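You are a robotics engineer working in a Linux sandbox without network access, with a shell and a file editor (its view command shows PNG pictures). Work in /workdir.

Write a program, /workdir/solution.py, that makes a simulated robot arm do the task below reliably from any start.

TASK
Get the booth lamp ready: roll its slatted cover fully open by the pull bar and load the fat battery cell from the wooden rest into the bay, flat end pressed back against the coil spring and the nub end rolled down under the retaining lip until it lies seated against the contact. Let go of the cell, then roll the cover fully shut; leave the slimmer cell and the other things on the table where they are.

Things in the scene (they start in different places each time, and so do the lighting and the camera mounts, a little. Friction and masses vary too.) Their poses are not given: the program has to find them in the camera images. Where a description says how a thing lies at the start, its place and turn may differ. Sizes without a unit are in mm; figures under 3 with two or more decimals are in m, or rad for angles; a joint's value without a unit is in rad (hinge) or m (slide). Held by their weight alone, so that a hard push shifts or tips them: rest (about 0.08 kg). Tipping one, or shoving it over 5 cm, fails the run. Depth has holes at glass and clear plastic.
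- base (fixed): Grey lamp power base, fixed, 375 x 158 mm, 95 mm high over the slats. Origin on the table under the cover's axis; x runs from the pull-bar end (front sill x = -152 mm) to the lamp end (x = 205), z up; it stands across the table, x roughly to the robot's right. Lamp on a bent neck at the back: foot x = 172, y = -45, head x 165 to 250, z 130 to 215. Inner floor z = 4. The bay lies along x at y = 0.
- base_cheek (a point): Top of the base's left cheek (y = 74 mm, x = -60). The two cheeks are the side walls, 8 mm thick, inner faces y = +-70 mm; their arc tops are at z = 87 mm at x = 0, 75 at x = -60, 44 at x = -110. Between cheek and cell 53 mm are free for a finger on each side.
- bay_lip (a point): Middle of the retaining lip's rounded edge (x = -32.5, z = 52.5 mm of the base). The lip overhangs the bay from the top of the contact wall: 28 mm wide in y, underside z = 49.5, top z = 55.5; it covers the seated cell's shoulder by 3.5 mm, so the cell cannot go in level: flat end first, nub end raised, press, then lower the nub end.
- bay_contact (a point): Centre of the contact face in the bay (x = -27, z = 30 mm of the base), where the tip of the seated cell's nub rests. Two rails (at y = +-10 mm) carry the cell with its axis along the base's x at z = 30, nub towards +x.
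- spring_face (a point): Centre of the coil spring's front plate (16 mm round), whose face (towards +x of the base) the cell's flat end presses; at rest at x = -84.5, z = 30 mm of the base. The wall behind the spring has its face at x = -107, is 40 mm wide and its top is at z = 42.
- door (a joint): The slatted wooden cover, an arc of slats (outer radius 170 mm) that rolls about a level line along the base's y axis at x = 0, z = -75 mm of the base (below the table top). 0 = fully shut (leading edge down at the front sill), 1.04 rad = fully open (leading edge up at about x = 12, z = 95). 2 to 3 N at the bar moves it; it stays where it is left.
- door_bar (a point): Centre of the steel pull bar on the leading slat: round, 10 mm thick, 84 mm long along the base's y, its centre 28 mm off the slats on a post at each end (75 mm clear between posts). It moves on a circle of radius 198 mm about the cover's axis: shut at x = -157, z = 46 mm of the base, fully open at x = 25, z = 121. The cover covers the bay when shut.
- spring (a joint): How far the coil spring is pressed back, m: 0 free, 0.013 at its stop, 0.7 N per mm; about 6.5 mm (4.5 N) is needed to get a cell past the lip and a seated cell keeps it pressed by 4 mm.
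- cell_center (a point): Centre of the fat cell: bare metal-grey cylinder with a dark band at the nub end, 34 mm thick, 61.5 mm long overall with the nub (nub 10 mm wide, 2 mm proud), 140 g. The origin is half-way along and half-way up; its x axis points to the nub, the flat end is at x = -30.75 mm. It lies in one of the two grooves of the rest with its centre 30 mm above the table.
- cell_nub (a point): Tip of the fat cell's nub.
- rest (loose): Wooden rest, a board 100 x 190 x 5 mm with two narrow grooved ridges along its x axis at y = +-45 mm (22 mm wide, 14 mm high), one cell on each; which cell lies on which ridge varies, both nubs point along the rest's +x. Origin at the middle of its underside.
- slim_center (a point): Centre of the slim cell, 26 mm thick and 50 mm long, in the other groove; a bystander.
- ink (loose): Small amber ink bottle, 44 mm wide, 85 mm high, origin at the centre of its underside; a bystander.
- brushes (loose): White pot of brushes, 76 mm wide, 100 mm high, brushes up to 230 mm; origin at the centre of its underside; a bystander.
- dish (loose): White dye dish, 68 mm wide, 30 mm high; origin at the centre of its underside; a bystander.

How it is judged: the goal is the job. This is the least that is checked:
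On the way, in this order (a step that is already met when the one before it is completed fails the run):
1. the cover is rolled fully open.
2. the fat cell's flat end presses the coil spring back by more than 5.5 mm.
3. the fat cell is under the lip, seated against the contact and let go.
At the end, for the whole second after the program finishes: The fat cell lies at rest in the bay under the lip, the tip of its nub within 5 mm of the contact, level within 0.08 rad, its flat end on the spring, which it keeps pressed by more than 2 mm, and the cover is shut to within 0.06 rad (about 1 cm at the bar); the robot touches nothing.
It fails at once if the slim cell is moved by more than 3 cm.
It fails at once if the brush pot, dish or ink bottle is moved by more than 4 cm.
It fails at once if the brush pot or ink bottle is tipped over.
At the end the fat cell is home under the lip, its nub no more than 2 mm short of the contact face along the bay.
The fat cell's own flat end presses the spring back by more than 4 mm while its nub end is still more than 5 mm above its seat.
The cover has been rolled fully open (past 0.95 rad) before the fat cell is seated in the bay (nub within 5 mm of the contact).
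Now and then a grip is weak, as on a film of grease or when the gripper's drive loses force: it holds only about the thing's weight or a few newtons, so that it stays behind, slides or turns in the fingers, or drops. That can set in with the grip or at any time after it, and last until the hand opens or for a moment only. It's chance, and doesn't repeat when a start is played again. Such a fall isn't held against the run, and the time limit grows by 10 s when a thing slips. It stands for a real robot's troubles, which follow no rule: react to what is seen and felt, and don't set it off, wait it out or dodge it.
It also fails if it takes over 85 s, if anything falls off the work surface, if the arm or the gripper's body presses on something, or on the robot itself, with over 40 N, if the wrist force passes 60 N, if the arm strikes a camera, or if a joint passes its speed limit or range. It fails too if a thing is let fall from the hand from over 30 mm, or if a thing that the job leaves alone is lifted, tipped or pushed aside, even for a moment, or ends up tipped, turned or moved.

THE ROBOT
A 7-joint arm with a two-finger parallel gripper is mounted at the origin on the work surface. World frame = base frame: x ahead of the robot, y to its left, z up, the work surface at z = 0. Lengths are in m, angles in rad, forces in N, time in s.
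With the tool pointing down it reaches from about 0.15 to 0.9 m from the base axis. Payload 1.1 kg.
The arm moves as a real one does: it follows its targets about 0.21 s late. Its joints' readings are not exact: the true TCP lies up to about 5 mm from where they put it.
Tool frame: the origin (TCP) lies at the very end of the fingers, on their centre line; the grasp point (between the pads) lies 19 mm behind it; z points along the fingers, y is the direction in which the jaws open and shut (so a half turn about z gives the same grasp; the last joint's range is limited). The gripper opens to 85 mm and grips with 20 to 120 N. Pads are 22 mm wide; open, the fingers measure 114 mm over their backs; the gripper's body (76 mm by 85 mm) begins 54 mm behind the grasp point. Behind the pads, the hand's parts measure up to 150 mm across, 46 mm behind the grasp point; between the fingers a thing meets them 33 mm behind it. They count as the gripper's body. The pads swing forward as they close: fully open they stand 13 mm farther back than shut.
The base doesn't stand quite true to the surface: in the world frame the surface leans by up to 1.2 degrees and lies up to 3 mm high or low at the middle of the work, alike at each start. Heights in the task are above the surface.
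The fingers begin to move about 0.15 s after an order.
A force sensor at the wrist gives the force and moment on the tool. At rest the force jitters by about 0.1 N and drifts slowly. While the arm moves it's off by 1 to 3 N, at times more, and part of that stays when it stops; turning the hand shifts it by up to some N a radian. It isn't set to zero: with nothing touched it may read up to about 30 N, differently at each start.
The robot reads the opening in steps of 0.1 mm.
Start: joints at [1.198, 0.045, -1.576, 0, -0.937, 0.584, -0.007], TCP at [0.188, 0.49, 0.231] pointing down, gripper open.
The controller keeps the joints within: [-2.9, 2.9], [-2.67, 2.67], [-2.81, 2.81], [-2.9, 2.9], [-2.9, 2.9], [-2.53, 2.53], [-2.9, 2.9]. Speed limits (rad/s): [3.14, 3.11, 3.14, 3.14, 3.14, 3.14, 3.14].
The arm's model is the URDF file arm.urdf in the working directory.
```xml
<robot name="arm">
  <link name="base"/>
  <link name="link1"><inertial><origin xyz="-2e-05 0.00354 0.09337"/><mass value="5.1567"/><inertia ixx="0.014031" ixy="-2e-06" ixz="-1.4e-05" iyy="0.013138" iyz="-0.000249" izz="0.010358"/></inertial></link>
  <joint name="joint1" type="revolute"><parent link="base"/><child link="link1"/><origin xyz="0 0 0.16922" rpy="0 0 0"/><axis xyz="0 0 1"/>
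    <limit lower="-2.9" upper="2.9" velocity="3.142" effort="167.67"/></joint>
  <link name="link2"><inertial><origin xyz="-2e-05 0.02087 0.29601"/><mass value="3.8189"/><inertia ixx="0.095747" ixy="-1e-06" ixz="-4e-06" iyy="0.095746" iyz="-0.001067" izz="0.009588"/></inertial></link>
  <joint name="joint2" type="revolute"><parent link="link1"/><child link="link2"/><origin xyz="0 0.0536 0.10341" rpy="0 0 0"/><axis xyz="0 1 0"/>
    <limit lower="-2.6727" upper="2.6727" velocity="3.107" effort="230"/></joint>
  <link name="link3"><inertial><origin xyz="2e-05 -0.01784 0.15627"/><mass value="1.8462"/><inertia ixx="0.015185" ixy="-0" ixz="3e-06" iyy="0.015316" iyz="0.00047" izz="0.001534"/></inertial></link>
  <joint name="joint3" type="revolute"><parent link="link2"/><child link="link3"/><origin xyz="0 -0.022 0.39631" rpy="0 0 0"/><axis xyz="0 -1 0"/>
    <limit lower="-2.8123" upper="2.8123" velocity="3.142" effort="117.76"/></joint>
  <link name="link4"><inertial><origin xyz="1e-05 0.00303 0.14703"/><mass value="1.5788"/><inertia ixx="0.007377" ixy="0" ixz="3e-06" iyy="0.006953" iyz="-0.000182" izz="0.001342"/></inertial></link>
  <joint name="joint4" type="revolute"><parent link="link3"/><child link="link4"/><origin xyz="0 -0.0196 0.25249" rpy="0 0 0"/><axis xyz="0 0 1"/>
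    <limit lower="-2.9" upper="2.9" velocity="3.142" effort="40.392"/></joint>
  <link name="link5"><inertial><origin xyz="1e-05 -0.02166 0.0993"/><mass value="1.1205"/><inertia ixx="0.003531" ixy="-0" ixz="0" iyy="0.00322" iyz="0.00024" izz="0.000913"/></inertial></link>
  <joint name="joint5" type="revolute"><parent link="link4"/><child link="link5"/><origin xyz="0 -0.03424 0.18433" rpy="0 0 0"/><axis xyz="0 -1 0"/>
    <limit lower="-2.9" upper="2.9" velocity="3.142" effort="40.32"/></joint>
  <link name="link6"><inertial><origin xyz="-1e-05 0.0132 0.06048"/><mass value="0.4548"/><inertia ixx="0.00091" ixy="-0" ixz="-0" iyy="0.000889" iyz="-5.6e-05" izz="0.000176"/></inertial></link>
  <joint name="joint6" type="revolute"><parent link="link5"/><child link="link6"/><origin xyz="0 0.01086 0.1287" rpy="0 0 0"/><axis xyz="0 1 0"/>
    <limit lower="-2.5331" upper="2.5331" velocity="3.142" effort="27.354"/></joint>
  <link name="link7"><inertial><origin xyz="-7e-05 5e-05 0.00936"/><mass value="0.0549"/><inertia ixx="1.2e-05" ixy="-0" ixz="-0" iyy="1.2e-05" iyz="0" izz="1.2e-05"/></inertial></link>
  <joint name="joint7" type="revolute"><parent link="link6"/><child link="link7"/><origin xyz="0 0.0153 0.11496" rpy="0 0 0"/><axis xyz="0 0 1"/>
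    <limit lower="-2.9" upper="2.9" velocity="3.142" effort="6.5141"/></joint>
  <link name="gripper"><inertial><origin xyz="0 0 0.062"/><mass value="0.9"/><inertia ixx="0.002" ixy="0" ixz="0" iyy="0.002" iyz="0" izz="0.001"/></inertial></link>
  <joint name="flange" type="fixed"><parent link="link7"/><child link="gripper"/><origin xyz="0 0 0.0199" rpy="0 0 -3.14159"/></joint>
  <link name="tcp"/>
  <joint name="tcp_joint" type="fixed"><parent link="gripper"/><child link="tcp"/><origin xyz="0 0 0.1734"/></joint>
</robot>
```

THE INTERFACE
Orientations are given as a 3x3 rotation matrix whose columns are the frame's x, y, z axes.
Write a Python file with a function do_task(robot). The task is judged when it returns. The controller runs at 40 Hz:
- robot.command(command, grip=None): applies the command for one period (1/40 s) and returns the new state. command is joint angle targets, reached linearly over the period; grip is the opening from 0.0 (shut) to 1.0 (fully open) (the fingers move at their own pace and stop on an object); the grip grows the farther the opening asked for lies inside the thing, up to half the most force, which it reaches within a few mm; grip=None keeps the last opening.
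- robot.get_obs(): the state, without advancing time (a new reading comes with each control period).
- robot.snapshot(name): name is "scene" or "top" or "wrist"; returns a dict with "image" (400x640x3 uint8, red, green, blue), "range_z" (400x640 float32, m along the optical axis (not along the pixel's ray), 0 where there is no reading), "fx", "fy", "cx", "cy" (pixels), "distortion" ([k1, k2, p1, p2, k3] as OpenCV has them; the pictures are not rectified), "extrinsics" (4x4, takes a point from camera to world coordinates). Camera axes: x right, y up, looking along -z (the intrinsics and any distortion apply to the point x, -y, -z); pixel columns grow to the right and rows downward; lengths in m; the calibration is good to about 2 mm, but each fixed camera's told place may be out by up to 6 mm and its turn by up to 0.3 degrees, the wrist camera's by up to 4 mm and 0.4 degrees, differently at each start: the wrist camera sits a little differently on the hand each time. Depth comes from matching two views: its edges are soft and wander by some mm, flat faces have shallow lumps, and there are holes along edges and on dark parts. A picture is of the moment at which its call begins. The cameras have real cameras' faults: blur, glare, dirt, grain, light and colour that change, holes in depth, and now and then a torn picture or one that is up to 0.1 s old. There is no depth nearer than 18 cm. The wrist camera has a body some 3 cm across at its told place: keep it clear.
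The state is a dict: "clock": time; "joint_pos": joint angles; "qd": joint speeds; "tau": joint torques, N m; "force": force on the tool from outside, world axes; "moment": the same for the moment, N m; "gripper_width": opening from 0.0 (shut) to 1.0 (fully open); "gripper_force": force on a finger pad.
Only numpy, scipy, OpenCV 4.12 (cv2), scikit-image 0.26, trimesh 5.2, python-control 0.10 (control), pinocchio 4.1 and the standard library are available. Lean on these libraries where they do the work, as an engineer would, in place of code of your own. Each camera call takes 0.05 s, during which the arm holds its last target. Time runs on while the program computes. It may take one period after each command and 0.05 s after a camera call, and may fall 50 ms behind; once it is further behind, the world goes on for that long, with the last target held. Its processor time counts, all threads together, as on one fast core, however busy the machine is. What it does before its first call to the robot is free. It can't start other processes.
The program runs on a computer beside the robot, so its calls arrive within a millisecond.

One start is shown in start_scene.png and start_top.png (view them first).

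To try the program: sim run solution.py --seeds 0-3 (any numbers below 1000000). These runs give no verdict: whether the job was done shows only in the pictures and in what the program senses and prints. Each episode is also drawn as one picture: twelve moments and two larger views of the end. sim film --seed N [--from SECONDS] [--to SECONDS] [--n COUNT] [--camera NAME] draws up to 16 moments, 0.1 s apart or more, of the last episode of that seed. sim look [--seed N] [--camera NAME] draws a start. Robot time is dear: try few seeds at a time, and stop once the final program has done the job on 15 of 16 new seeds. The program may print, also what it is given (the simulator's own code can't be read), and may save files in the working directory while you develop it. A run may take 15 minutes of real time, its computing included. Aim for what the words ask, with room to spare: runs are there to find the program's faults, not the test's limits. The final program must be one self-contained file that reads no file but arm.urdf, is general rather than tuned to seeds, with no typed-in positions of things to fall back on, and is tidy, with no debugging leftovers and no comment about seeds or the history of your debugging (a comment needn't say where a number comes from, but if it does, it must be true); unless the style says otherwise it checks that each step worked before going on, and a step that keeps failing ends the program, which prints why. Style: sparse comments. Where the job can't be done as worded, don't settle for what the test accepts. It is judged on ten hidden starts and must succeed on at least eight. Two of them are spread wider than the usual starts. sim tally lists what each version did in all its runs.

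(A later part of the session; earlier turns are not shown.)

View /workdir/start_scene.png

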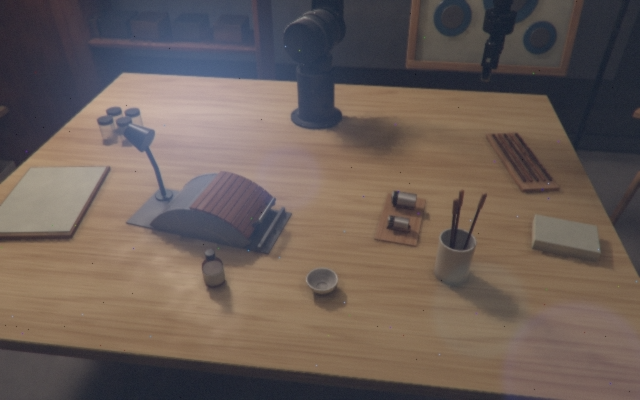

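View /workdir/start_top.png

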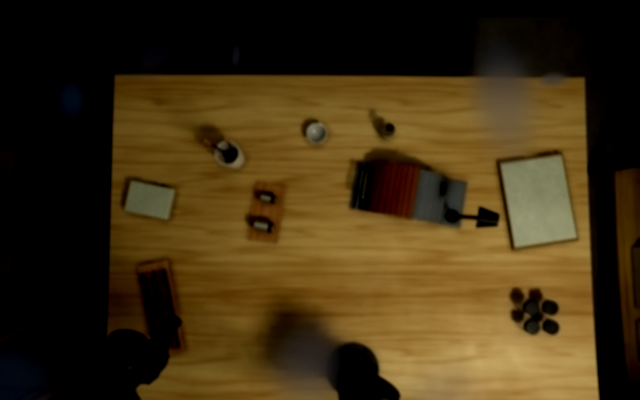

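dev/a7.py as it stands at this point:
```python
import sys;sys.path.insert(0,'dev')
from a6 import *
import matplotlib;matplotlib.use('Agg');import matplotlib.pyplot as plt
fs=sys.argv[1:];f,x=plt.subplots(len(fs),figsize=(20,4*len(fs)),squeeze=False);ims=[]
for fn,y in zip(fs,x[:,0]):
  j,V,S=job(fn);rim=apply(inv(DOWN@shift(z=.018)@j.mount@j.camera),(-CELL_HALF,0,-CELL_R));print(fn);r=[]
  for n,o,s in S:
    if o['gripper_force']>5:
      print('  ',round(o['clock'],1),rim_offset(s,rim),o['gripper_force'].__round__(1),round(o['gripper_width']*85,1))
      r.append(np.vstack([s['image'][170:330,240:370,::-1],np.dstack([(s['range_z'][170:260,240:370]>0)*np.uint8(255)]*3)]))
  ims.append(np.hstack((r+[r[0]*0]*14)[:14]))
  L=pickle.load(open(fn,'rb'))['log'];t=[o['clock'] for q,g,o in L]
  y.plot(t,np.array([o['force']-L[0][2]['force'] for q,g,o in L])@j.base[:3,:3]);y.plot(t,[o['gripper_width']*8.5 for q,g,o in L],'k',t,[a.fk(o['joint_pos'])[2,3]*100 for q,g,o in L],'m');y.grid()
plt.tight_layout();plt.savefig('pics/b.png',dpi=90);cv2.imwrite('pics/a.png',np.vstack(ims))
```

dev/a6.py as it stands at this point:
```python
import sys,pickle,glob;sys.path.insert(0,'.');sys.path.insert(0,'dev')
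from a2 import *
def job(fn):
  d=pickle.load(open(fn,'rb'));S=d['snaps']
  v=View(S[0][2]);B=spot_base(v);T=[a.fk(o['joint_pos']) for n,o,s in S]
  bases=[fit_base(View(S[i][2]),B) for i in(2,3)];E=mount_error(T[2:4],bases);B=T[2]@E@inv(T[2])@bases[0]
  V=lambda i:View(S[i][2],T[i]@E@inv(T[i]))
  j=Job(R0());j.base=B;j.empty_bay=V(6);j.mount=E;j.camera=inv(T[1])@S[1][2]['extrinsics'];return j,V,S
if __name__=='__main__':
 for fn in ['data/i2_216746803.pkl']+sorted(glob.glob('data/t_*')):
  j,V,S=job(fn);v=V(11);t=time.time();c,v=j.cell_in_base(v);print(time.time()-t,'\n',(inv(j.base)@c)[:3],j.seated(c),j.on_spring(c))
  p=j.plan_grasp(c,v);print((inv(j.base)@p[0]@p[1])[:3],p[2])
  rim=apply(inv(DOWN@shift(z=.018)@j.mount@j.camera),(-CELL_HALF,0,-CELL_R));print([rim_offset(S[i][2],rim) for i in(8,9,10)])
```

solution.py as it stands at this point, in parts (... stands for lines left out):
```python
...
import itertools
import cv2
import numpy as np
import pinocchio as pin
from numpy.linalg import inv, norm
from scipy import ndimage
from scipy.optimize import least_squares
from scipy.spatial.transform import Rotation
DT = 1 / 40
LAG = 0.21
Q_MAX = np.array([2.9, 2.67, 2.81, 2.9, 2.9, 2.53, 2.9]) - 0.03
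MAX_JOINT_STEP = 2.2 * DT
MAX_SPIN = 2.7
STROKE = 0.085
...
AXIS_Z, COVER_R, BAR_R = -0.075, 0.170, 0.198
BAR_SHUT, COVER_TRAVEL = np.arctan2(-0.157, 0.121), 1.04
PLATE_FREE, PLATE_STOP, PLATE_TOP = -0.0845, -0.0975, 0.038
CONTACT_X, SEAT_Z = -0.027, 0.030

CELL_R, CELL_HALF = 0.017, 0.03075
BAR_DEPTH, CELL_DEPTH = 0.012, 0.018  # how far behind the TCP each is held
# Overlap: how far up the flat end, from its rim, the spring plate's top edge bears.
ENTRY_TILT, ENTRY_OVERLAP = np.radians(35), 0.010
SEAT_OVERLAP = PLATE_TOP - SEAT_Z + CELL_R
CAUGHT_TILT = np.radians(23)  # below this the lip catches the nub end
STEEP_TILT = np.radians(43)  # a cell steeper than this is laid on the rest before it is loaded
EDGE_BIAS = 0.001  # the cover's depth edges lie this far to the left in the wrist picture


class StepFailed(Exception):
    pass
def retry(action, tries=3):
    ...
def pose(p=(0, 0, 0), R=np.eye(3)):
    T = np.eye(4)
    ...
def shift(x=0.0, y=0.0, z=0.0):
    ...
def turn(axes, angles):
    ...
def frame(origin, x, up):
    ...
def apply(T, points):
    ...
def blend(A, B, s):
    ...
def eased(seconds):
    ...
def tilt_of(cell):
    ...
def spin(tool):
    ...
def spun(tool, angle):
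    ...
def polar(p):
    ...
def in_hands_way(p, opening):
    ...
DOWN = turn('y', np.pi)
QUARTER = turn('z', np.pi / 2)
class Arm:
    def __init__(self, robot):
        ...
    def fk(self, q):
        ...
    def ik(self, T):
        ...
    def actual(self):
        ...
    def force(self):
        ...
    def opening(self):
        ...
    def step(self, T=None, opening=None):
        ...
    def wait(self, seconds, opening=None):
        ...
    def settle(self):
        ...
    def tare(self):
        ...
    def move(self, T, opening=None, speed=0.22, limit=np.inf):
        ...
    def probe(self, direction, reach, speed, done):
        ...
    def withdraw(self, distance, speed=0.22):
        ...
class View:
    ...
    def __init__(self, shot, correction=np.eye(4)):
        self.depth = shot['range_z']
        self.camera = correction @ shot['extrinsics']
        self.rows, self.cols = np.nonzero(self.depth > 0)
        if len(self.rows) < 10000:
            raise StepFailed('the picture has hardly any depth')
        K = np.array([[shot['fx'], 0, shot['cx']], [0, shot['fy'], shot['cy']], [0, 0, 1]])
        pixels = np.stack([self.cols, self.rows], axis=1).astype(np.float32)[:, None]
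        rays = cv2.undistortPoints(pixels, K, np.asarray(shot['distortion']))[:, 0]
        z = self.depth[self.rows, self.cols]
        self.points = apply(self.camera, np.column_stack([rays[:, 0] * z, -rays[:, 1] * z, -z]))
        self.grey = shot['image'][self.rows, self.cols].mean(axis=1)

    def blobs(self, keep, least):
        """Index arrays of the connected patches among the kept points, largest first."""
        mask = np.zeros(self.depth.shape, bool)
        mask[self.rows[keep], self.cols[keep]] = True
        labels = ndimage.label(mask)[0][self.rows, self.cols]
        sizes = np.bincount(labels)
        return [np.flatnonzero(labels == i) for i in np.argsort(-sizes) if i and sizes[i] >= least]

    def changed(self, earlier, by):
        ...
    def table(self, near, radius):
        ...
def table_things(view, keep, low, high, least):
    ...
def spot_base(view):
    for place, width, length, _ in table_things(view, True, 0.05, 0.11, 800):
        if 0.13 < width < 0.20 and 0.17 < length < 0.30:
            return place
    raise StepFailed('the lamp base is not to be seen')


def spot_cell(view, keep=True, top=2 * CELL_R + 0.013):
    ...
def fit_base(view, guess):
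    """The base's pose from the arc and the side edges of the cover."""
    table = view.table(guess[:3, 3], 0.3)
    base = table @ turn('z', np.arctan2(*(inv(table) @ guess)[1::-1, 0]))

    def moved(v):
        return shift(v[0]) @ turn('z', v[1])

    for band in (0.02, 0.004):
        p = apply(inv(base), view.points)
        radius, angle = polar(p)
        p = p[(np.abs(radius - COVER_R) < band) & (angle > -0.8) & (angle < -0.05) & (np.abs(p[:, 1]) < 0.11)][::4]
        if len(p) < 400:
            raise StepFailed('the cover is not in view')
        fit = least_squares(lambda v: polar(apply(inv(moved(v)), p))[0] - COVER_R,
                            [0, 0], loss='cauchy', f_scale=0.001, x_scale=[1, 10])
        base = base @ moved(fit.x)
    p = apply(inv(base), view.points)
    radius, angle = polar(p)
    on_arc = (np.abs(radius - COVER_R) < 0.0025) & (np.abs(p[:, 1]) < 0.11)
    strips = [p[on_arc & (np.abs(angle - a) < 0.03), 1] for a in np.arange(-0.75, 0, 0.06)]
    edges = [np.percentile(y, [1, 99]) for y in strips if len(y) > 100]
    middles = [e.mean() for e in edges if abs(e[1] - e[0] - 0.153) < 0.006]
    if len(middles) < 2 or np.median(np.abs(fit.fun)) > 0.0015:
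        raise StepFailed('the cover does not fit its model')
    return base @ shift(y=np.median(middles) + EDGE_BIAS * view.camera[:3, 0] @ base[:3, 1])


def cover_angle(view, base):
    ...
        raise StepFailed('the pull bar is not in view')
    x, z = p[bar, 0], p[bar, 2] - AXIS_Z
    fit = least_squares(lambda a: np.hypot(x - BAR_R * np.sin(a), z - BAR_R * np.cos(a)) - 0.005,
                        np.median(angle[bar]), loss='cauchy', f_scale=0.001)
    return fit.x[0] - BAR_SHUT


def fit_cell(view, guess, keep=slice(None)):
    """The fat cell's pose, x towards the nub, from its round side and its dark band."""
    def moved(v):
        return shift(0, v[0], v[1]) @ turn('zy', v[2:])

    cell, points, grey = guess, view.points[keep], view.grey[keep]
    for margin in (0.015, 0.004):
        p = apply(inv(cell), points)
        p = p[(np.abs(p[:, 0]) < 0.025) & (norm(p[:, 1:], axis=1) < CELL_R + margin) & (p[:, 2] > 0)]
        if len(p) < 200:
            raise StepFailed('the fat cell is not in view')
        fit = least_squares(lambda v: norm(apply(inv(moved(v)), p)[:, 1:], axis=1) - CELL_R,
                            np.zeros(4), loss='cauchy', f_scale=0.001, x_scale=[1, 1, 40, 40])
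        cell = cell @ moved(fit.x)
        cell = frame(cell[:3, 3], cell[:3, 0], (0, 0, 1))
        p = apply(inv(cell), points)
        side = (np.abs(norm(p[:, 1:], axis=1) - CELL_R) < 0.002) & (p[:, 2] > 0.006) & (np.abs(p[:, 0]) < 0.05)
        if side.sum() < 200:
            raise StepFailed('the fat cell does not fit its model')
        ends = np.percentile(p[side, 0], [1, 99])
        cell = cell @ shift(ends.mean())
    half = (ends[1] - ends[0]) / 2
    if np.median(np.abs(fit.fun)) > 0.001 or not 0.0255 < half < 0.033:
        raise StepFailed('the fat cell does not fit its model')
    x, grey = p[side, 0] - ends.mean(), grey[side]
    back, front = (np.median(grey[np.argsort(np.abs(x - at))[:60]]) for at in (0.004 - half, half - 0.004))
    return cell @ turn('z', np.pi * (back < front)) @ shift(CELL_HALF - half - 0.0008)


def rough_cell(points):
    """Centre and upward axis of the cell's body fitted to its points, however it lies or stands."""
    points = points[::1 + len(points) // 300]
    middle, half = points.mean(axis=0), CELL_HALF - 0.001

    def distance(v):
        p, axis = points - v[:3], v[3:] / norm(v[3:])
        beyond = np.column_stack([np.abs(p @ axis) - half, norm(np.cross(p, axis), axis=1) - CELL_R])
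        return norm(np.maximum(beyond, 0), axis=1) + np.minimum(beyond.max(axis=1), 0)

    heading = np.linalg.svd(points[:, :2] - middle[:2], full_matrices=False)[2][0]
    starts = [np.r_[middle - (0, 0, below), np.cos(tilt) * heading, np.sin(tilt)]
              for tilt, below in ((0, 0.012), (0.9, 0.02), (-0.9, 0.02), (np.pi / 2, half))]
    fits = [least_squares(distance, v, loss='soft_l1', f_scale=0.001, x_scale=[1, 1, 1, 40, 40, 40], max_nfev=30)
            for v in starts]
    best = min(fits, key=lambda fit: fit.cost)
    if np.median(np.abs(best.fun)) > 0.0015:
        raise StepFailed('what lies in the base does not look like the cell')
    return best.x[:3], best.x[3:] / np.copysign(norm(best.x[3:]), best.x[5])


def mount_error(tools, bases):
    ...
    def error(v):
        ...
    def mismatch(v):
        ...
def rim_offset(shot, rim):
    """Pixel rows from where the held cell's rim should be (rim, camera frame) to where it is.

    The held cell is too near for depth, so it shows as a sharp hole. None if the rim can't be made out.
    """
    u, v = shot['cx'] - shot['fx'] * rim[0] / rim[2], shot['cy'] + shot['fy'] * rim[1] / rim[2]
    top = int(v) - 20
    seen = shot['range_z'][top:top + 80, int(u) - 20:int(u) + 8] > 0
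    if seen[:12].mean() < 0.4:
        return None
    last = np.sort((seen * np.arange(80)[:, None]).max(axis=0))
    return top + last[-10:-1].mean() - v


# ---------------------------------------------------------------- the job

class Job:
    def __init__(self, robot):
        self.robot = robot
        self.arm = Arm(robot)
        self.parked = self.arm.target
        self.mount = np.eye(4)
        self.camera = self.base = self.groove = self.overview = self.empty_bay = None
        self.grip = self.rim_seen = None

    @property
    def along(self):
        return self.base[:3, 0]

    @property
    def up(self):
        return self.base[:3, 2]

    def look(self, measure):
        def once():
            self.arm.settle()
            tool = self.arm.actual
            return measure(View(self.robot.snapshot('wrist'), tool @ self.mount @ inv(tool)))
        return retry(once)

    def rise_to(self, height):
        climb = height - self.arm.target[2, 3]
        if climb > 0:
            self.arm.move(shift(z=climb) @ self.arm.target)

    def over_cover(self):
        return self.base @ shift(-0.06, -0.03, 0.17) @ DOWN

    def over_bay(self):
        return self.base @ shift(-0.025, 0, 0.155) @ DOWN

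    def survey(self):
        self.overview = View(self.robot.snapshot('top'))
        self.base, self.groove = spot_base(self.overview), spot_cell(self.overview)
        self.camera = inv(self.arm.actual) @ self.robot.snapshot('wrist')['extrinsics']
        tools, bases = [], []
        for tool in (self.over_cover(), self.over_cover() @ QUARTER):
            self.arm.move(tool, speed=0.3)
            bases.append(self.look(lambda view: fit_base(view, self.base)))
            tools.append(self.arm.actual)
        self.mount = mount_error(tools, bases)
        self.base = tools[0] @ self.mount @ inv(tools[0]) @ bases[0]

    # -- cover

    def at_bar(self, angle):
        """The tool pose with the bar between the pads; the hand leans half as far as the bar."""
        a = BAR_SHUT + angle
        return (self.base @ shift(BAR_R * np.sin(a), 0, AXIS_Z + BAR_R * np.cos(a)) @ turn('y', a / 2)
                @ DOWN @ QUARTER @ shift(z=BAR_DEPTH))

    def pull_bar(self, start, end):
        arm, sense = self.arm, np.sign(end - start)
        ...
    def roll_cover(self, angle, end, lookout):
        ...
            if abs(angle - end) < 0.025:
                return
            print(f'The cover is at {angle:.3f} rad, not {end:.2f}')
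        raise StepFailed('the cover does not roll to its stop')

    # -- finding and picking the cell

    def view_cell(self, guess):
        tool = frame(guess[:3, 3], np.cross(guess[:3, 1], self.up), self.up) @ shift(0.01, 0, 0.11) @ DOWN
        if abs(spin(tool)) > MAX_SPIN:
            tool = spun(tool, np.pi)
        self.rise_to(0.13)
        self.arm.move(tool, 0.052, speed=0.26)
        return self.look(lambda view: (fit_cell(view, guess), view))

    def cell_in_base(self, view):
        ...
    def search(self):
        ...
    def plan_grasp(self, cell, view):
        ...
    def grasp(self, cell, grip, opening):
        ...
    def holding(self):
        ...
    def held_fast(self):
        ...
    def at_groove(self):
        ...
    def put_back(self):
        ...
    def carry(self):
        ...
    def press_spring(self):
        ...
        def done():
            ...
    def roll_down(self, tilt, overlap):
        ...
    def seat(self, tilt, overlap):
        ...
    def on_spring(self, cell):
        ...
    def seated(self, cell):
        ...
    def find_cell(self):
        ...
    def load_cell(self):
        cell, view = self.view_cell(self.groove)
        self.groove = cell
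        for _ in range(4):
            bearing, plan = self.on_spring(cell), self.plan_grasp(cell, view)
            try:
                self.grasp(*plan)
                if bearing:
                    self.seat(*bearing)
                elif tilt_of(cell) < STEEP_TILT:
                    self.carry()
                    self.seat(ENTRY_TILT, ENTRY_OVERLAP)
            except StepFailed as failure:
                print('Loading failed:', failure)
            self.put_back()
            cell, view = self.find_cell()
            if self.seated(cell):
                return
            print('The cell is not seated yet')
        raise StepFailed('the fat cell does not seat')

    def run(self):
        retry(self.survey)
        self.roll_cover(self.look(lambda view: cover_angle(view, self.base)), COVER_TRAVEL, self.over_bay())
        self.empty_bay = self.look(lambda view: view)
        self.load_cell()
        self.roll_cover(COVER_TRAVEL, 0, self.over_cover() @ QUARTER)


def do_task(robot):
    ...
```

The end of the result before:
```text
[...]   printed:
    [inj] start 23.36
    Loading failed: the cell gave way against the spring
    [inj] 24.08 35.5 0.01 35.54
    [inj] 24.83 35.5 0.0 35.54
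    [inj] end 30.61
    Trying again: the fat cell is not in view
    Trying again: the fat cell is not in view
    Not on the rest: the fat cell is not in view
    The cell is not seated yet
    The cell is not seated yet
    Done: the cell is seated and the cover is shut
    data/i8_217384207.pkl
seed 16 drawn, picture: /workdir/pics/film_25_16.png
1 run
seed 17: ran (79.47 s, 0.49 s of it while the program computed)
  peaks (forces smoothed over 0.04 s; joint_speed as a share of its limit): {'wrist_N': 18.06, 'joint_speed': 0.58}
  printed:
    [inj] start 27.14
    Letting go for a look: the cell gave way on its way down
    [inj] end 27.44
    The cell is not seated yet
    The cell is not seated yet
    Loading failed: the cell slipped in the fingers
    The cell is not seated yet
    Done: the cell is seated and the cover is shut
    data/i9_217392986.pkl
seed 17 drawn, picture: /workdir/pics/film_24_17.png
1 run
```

```bash
cd /workdir; python dev/a7.py data/i7* data/i8* data/i9*; sim film --seed 17 --from 26.5 --to 50 --n 16 --camera wrist; sim tally | tail -4
```

View /workdir/pics/b.png

View /workdir/pics/part_1_13.png

View /workdir/pics/film_25_16.png

```text
data/i7_217344508.pkl
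   19.4 2.323036692505923 59.5 32.1
   21.0 1.5452589147281515 59.5 32.1
   22.3 1.323036692505923 59.5 32.1
data/i8_217384207.pkl
   19.0 1.9904124607807034 59.5 32.1
   20.6 1.5459680163362464 59.5 32.1
   21.9 1.6570791274473606 59.5 32.1
   51.0 2.5459680163362464 59.5 32.1
   52.6 1.5459680163362464 59.5 32.1
   53.9 1.5459680163362464 59.5 32.1
data/i9_217392986.pkl
   19.7 2.6136455825744633 59.5 32.1
   21.6 1.8358678047966919 59.5 32.1
   22.9 -2.8307988618699937 59.5 32.1
   23.0 1.6136455825744633 59.5 32.1
   55.5 1.7247566936855776 59.5 32.1
   57.4 1.6136455825744633 59.5 32.1
   58.7 1.6136455825744633 59.5 32.1
picture: /workdir/pics/part_2_17.png
version 12, dev/i7.py: 1 runs, on seeds 15; peak wrist force 22 N, highest fall 0 mm, largest shift of a thing to be left alone 0 mm
version 13, dev/i8.py: 1 runs, on seeds 16; peak wrist force 18 N, highest fall 2 mm, largest shift of a thing to be left alone 0 mm
version 14, dev/i9.py: 1 runs, on seeds 17; peak wrist force 18 N, highest fall 3 mm, largest shift of a thing to be left alone 0 mm
The program as it stands hasn't run.
```

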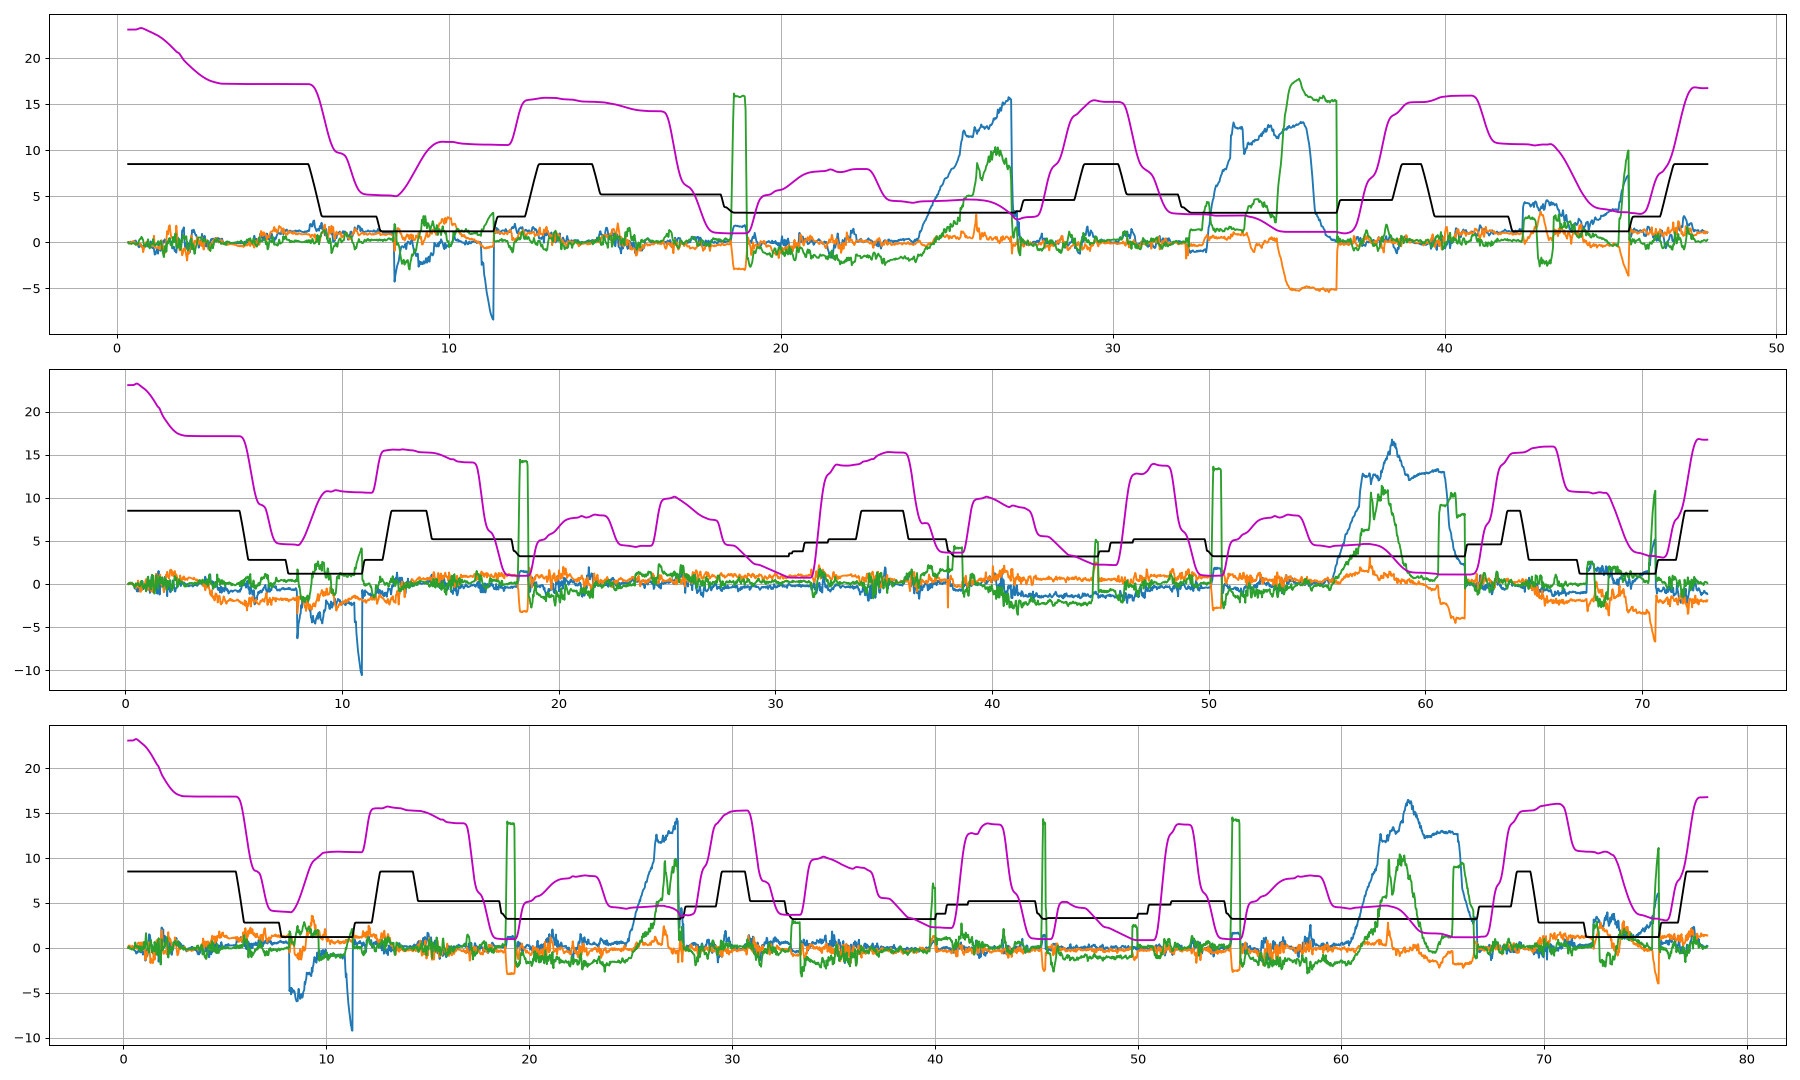

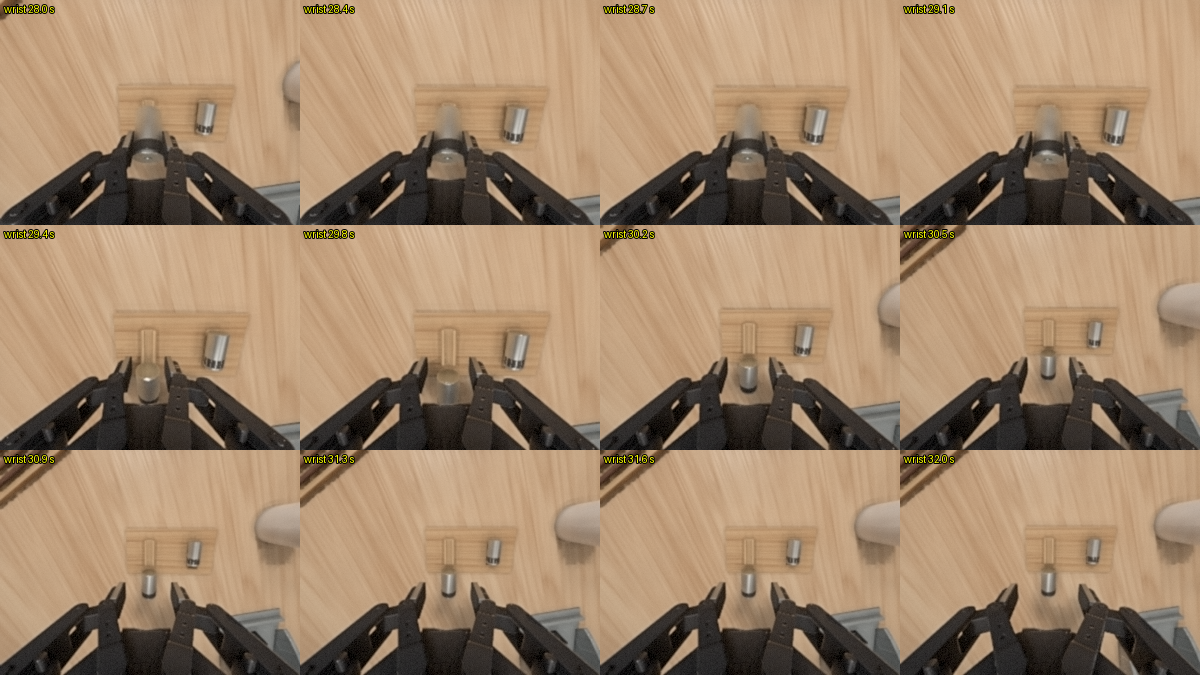

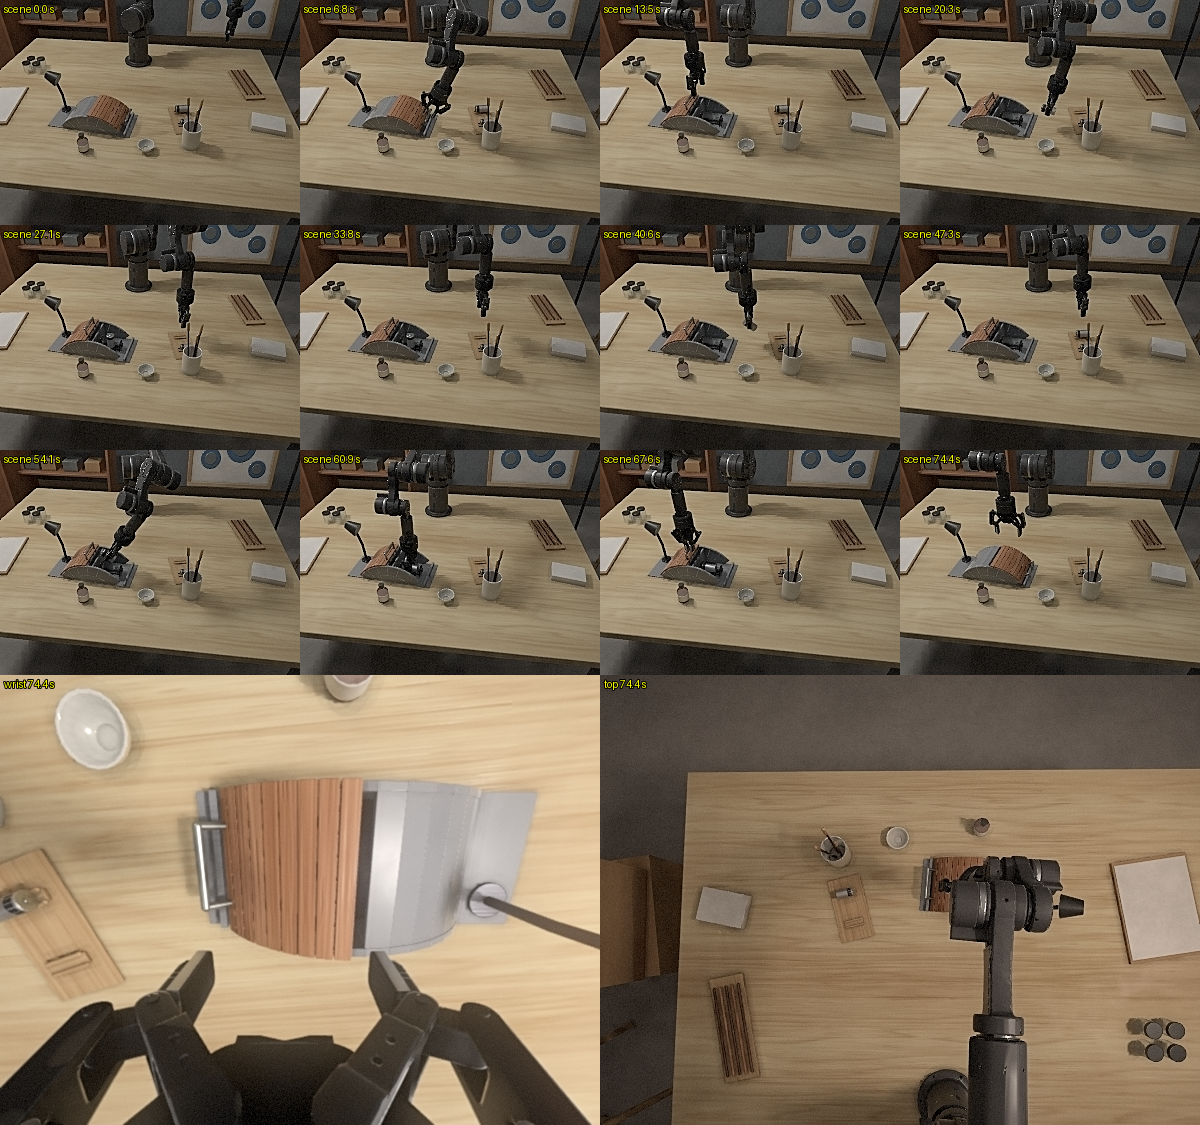

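```bash
cd /workdir; cat > dev/a8.py <<'E'
import sys;sys.path.insert(0,'dev')
from a6 import *
def band(v,c,lo,hi):
    p=apply(inv(c),v.points);k=(abs(norm(p[:,1:],axis=1)-.017)<.002)&(p[:,2]>.006);m=k&(p[:,0]>lo)&(p[:,0]<hi);return m.sum(),int(np.median(v.grey[m]))
for fn in sorted(glob.glob('data/[it]*_2*')):
  j,V,S=job(fn);v=View(S[0][2])
  b=[(round(w,3),round(l,3)) for p,w,l,h in table_things(v,True,.05,.11,800)]
  m=sorted(round(norm([w-.035,l-.064,2*(h-.047)]),3) for p,w,l,h in table_things(v,True,.022,1,50))[:3]
  w=V(7);c=fit_cell(w,spot_cell(v));e=inv(j.base)@spot_base(v)
  k=max(i for i in range(len(S)) if norm(a.fk(S[i][1]['joint_pos'])[:3,3]-j.over_bay()[:3,3])<.005);u=V(k);cb=j.cell_in_base(u)[0]
  p=apply(inv(j.base),V(5).points);r,an=polar(p);nb=((abs(r-BAR_R)<.008)&(abs(p[:,1])<.034)&(an>-1)&(an<.25)).sum()
  print(fn[5:9],b,np.array(m),e[[0,1,1],[3,3,0]].round(3),band(w,c,-.029,-.021),band(w,c,.02,.028),'|',band(u,cb,-.029,-.021),band(u,cb,.02,.028),(apply(inv(j.base)@cb,(CELL_HALF,0,0))*1e3).round(1),nb,round(cover_angle(V(5),j.base),3),round(cover_angle(V(len(S)-1),j.base),3))
for fn in sorted(glob.glob('data/g_*')):
  d=pickle.load(open(fn,'rb'));t,s=View(d['top']),View(d['scene'])
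  for f in (spot_base,spot_cell):
    try: print((inv(f(t))@f(s))[[0,1,2,1],[3,3,3,0]])
    except StepFailed as e: print(e)
E
python dev/a8.py
```

```text
i1_2 [(0.161, 0.224)] [0.004 0.024 0.03 ] [-0.012  0.008  0.002] (np.int64(213), 122) (np.int64(174), 69) | (np.int64(223), 118) (np.int64(147), 57) [-26.9  -0.4  30. ] 835 1.038 -0.001
i2_2 [(0.166, 0.224)] [0.002 0.023 0.034] [-0.012  0.001  0.007] (np.int64(206), 126) (np.int64(166), 46) | (np.int64(12), 49) (np.int64(25), 87) [-64.9  -0.9  76.6] 784 1.037 1.037
i2_2 [(0.166, 0.224)] [0.002 0.023 0.034] [-0.012  0.001  0.006] (np.int64(208), 126) (np.int64(166), 45) | (np.int64(217), 154) (np.int64(128), 53) [-27.4  -0.2  30. ] 765 1.037 -0.001
i3_2 [(0.165, 0.243)] [0.004 0.027 0.033] [-0.019 -0.002  0.012] (np.int64(210), 160) (np.int64(171), 83) | (np.int64(191), 170) (np.int64(178), 68) [-27.6   2.1  31.3] 771 1.037 -0.0
i4_2 [(0.162, 0.244)] [0.003 0.026 0.036] [-0.024  0.     0.03 ] (np.int64(215), 105) (np.int64(117), 31) | (np.int64(216), 82) (np.int64(80), 12) [-27.9   0.5  30.1] 820 1.036 -0.001
i5_2 [(0.162, 0.227)] [0.005 0.022 0.036] [-0.016  0.007  0.016] (np.int64(213), 116) (np.int64(185), 52) | (np.int64(219), 122) (np.int64(167), 42) [-27.2  -0.1  30.3] 784 1.037 0.0
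i6_2 [(0.161, 0.244)] [0.004 0.022 0.035] [-0.02   0.002  0.005] (np.int64(212), 132) (np.int64(169), 77) | (np.int64(210), 163) (np.int64(174), 68) [-27.7   0.7  30.6] 846 1.038 0.0
i7_2 [(0.166, 0.224)] [0.001 0.027 0.033] [-0.009  0.005  0.013] (np.int64(213), 152) (np.int64(176), 97) | (np.int64(219), 174) (np.int64(169), 86) [-27.2  -0.5  30.3] 734 1.039 0.001
i8_2 [(0.162, 0.225)] [0.004 0.024 0.034] [-0.004 -0.002  0.022] (np.int64(219), 155) (np.int64(174), 76) | (np.int64(215), 126) (np.int64(182), 47) [-27.5   1.3  30.9] 731 1.039 0.001
i9_2 [(0.164, 0.224)] [0.003 0.027 0.034] [-0.011 -0.005 -0.006] (np.int64(220), 89) (np.int64(175), 25) | (np.int64(223), 109) (np.int64(156), 28) [-27.8   1.5  31.1] 768 1.038 0.0
t_21 [(0.167, 0.243)] [0.004 0.025 0.035] [-0.015  0.004  0.007] (np.int64(194), 140) (np.int64(171), 62) | (np.int64(211), 150) (np.int64(168), 41) [-27.8   1.   30.7] 764 1.037 -0.001
t_21 [(0.162, 0.227)] [0.002 0.023 0.034] [-0.005 -0.004  0.004] (np.int64(212), 151) (np.int64(177), 85) | (np.int64(217), 203) (np.int64(166), 70) [-27.9  -0.1  30.2] 837 1.037 -0.0
the lamp base is not to be seen
[ 0.0013 -0.0094  0.0001  0.0177]
the lamp base is not to be seen
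[ 0.0188  0.0082 -0.0024 -0.9064]
the lamp base is not to be seen
[ 0.007   0.0095 -0.0083  0.976 ]
the lamp base is not to be seen
[ 0.0079  0.0002 -0.0028 -0.0356]
```

```bash
cd /workdir; python - <<'E'
s=open('solution.py').read()
def between(a,b,new):
    global s
    i=s.index(a);j=s.index(b,i);s=s[:i]+new+s[j:]
def rep(a,b):
    global s
    assert a in s,a
    s=s.replace(a,b)
rep("np.radians(23)","np.radians(20)")
rep("""        K = np.array([[shot['fx'], 0, shot['cx']], [0, shot['fy'], shot['cy']], [0, 0, 1]])
""","""        self.lens = (np.array([[shot['fx'], 0, shot['cx']], [0, shot['fy'], shot['cy']], [0, 0, 1]]),
                     np.asarray(shot['distortion'], float))
""")
rep("cv2.undistortPoints(pixels, K, np.asarray(shot['distortion']))","cv2.undistortPoints(pixels, *self.lens)")
rep("""        self.grey = shot['image'][self.rows, self.cols].mean(axis=1)
""","""        self.grey = cv2.cvtColor(shot['image'], cv2.COLOR_RGB2GRAY)

    def brightness(self, points):
        local = apply(inv(self.camera), points) * (1, -1, -1)
        pixels = cv2.projectPoints(local, np.zeros(3), np.zeros(3), *self.lens)[0][:, 0]
        return 1.0 + np.median(ndimage.map_coordinates(self.grey, pixels.T[::-1], order=1, mode='nearest'))
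""")
rep("labels = ndimage.label(mask)[0][self.rows, self.cols]","labels = ndimage.label(ndimage.binary_dilation(mask))[0][self.rows, self.cols] * keep")
rep("if 0.13 < width < 0.20 and 0.17 < length < 0.30:","if 0.13 < width < 0.21 and 0.17 < length < 0.32:")
rep("for band in (0.02, 0.004):","for band in (0.035, 0.012, 0.004):")
between("def fit_cell","def rough_cell",'''def fit_cell(view, guess, keep=slice(None)):
    """The fat cell's pose, x towards the nub, from its round side, its flat end and its dark band."""
    def moved(v):
        return shift(0, v[0], v[1]) @ turn('zy', v[2:4])

    def radii(v):
        return norm(apply(inv(moved(v)), near)[:, 1:], axis=1)

    def solve(misfit, start):
        return least_squares(misfit, start, loss='cauchy', f_scale=0.001, x_scale=[1, 1, 40, 40, 1][:len(start)])

    cell, points = guess, view.points[keep]
    for margin in (0.015, 0.004):
        p = apply(inv(cell), points)
        near = p[(np.abs(p[:, 0]) < 0.025) & (norm(p[:, 1:], axis=1) < CELL_R + margin) & (p[:, 2] > 0)]
        if len(near) < 200:
            raise StepFailed('the fat cell is not in view')
        fit = solve(lambda v: radii(v) - CELL_R, np.zeros(4))
        cell = cell @ moved(fit.x)
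        cell = frame(cell[:3, 3], cell[:3, 0], (0, 0, 1))
        p = apply(inv(cell), points)
        side = (np.abs(norm(p[:, 1:], axis=1) - CELL_R) < 0.002) & (p[:, 2] > 0.006) & (np.abs(p[:, 0]) < 0.05)
        if side.sum() < 200:
            raise StepFailed('the fat cell does not fit its model')
        ends = np.percentile(p[side, 0], [1, 99])
        cell = cell @ shift(ends.mean())
    length, radius = np.ptp(ends), solve(lambda v: radii(v) - v[4], np.r_[fit.x, CELL_R]).x[4]
    if np.median(np.abs(fit.fun)) > 0.001 or not 0.044 < length < 0.066 or abs(radius - CELL_R) > 0.002:
        raise StepFailed('the fat cell does not fit its model')

    def band_contrast(candidate):
        top = np.array([(x, CELL_R * np.sin(a), CELL_R * np.cos(a))
                        for x in np.linspace(-0.002, 0.002, 5) for a in np.linspace(-0.7, 0.7, 11)])
        band, metal = (view.brightness(apply(candidate @ shift(x), top)) for x in (0.023, -0.023))
        return band / metal

    # The band may have no depth, so either candidate is measured from its flat end.
    return min((cell @ turn('z', a) @ shift(CELL_HALF - length / 2 - 0.0006) for a in (0, np.pi)), key=band_contrast)


''')
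between("    def survey","    # -- cover",'''    def survey(self):
        self.overview = View(self.robot.snapshot('top'))
        self.base, self.groove = spot_base(self.overview), spot_cell(self.overview)
        self.camera = inv(self.arm.actual) @ self.robot.snapshot('wrist')['extrinsics']

    def calibrate(self):
        """Sight the base twice, a quarter turn apart, for its pose and the wrist camera's true place."""
        tools, bases = [], []
        for tool in (self.over_cover(), self.over_cover() @ QUARTER):
            self.arm.move(tool, speed=0.3)
            self.base = self.look(lambda view: fit_base(view, self.base))
            tools.append(self.arm.actual)
            bases.append(self.base)
        self.mount = mount_error(tools, bases)
        self.base = tools[0] @ self.mount @ inv(tools[0]) @ bases[0]

''')
rep("        retry(self.survey)\n","        retry(self.survey, 5)\n        retry(self.calibrate)\n")
rep("def view_cell(self, guess):","def view_cell(self, guess, ahead=0.01):")
rep("@ shift(0.01, 0, 0.11) @ DOWN","@ shift(ahead, 0, 0.11) @ DOWN")
rep("""        cell, view = self.view_cell(self.groove)
        self.groove = cell
""","""        try:
            cell, view = self.view_cell(self.groove)
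        except StepFailed:
            cell, view = self.view_cell(self.groove, ahead=0.045)
        self.groove = cell
""")
rep("for _ in range(4):\n            bearing","for _ in range(5):\n            bearing")
open('solution.py','w').write(s)
E
cat > dev/a9.py <<'E'
import sys;sys.path.insert(0,'dev')
from a6 import *
for fn in sorted(glob.glob('data/[it]*_2*')):
  j,V,S=job(fn);v=View(S[0][2]);g=spot_cell(v);w=V(7);c=fit_cell(w,g);c2=fit_cell(w,g@turn('z',np.pi)@shift(.008,.008))
  p=apply(inv(c),w.points);c3=fit_cell(w,g,~((p[:,0]>.018)&(norm(p,axis=1)<.05)))
  sl=[]
  for sgn in(1,-1):
    try: fit_cell(w,c@shift(0,sgn*.09,-.004));sl.append('ACCEPTED')
    except StepFailed as e: sl.append(str(e)[-9:])
  k=max(i for i in range(len(S)) if norm(a.fk(S[i][1]['joint_pos'])[:3,3]-j.over_bay()[:3,3])<.005);cb=j.cell_in_base(V(k))[0]
  print(fn[5:9],c[1,0].round(2),np.abs(c2-c)[:3,[0,3]].max(0),np.abs(c3-c)[:3,[0,3]].max(0),sl,(apply(inv(j.base)@cb,(CELL_HALF,0,0))*1e3).round(1),j.seated(cb))
class K:
    def __init__(s): s.q=np.array([1.198,.045,-1.576,0,-.937,.584,-.007]);s.Q=[]
    def get_obs(s): return dict(joint_pos=s.q,force=np.zeros(3),gripper_width=.38,gripper_force=60)
    def command(s,q,g=None): s.q=q;s.Q.append(q);return s.get_obs()
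rng=np.random.default_rng(0);lo=np.zeros(7)+9;hi=-lo;bad=0
for i in range(60):
    r=K();j=Job(r);bx,by,ba,cx,cy,ca=[rng.choice(x) for x in([.38,.66],[-.32,.03],[-.6,.6],[.27,.65],[.17,.45],[-.8,.8,3])]
    j.base=shift(bx,by)@turn('z',-np.pi/2+ba);j.groove=shift(cx,cy,.03)@turn('z',-np.pi/2+ca);j.held_fast=lambda:True;A=j.arm
    try:
        A.move(j.over_cover());A.move(j.over_cover()@QUARTER);j.pull_bar(0,1.04);A.move(j.over_bay());A.move(j.groove@shift(z=.11)@DOWN)
        j.grasp(j.groove,DOWN@shift(z=.018),.05);j.carry();A.move(j.base@shift(-.06,0,.012)@DOWN);A.move(j.over_bay());j.pull_bar(1.04,0);A.move(j.over_cover()@QUARTER)
    except StepFailed as e: print(e,bx,by,ba,cx,cy,ca)
    Q=np.array(r.Q);lo=np.minimum(lo,Q.min(0));hi=np.maximum(hi,Q.max(0))
print(lo,hi)
E
python dev/a9.py
```

```text
i1_2 -0.96 [0. 0.] [0.0022 0.0001] ['t in view', 'its model'] [-26.7  -0.5  30. ] True
i2_2 -0.98 [0.0001 0.    ] [0.0021 0.0001] ['its model', 't in view'] [-65.1  -1.9  76.6] False
i2_2 -0.97 [0.0001 0.    ] [0.0013 0.0001] ['its model', 't in view'] [-27.2  -0.2  30. ] True
i3_2 -0.96 [0.0001 0.    ] [0.0015 0.    ] ['its model', 't in view'] [-27.4   2.1  31.3] True
i4_2 -0.96 [0.0001 0.    ] [0.0026 0.0001] ['its model', 't in view'] [-27.6   0.6  30.1] True
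i5_2 -0.94 [0.0001 0.    ] [0.0015 0.0001] ['its model', 't in view'] [-27.   -0.   30.3] True
i6_2 -0.99 [0.0002 0.    ] [1.9805 0.0127] ['its model', 't in view'] [-27.5   0.8  30.6] True
i7_2 -0.99 [0. 0.] [0.0016 0.0002] ['its model', 't in view'] [-27.   -0.6  30.3] True
i8_2 -0.97 [0. 0.] [0.0017 0.0001] ['its model', 't in view'] [-27.4   1.5  30.9] True
i9_2 -1.0 [0.0001 0.    ] [0.0053 0.    ] ['its model', 't in view'] [-27.6   1.5  31.1] True
t_21 -0.98 [0. 0.] [0.0016 0.0001] ['its model', 't in view'] [-27.6   1.1  30.7] True
t_21 -1.0 [0.0002 0.    ] [0.0042 0.0001] ['t in view', 'its model'] [-27.7  -0.1  30.2] True
a pose is out of reach 0.38 -0.32 0.6 0.65 0.17 3.0
a pose is out of reach 0.38 -0.32 0.6 0.65 0.17 -0.8
a pose is out of reach 0.38 -0.32 0.6 0.65 0.17 3.0
a pose is out of reach 0.38 -0.32 0.6 0.65 0.17 3.0
a pose is out of reach 0.38 -0.32 0.6 0.27 0.45 3.0
[-0.8395 -0.5995 -2.3051 -0.7483 -1.1758  0.0572 -2.8691] [ 1.1983  1.1025 -0.5322  0.0864 -0.5797  1.2016  2.7353]
```

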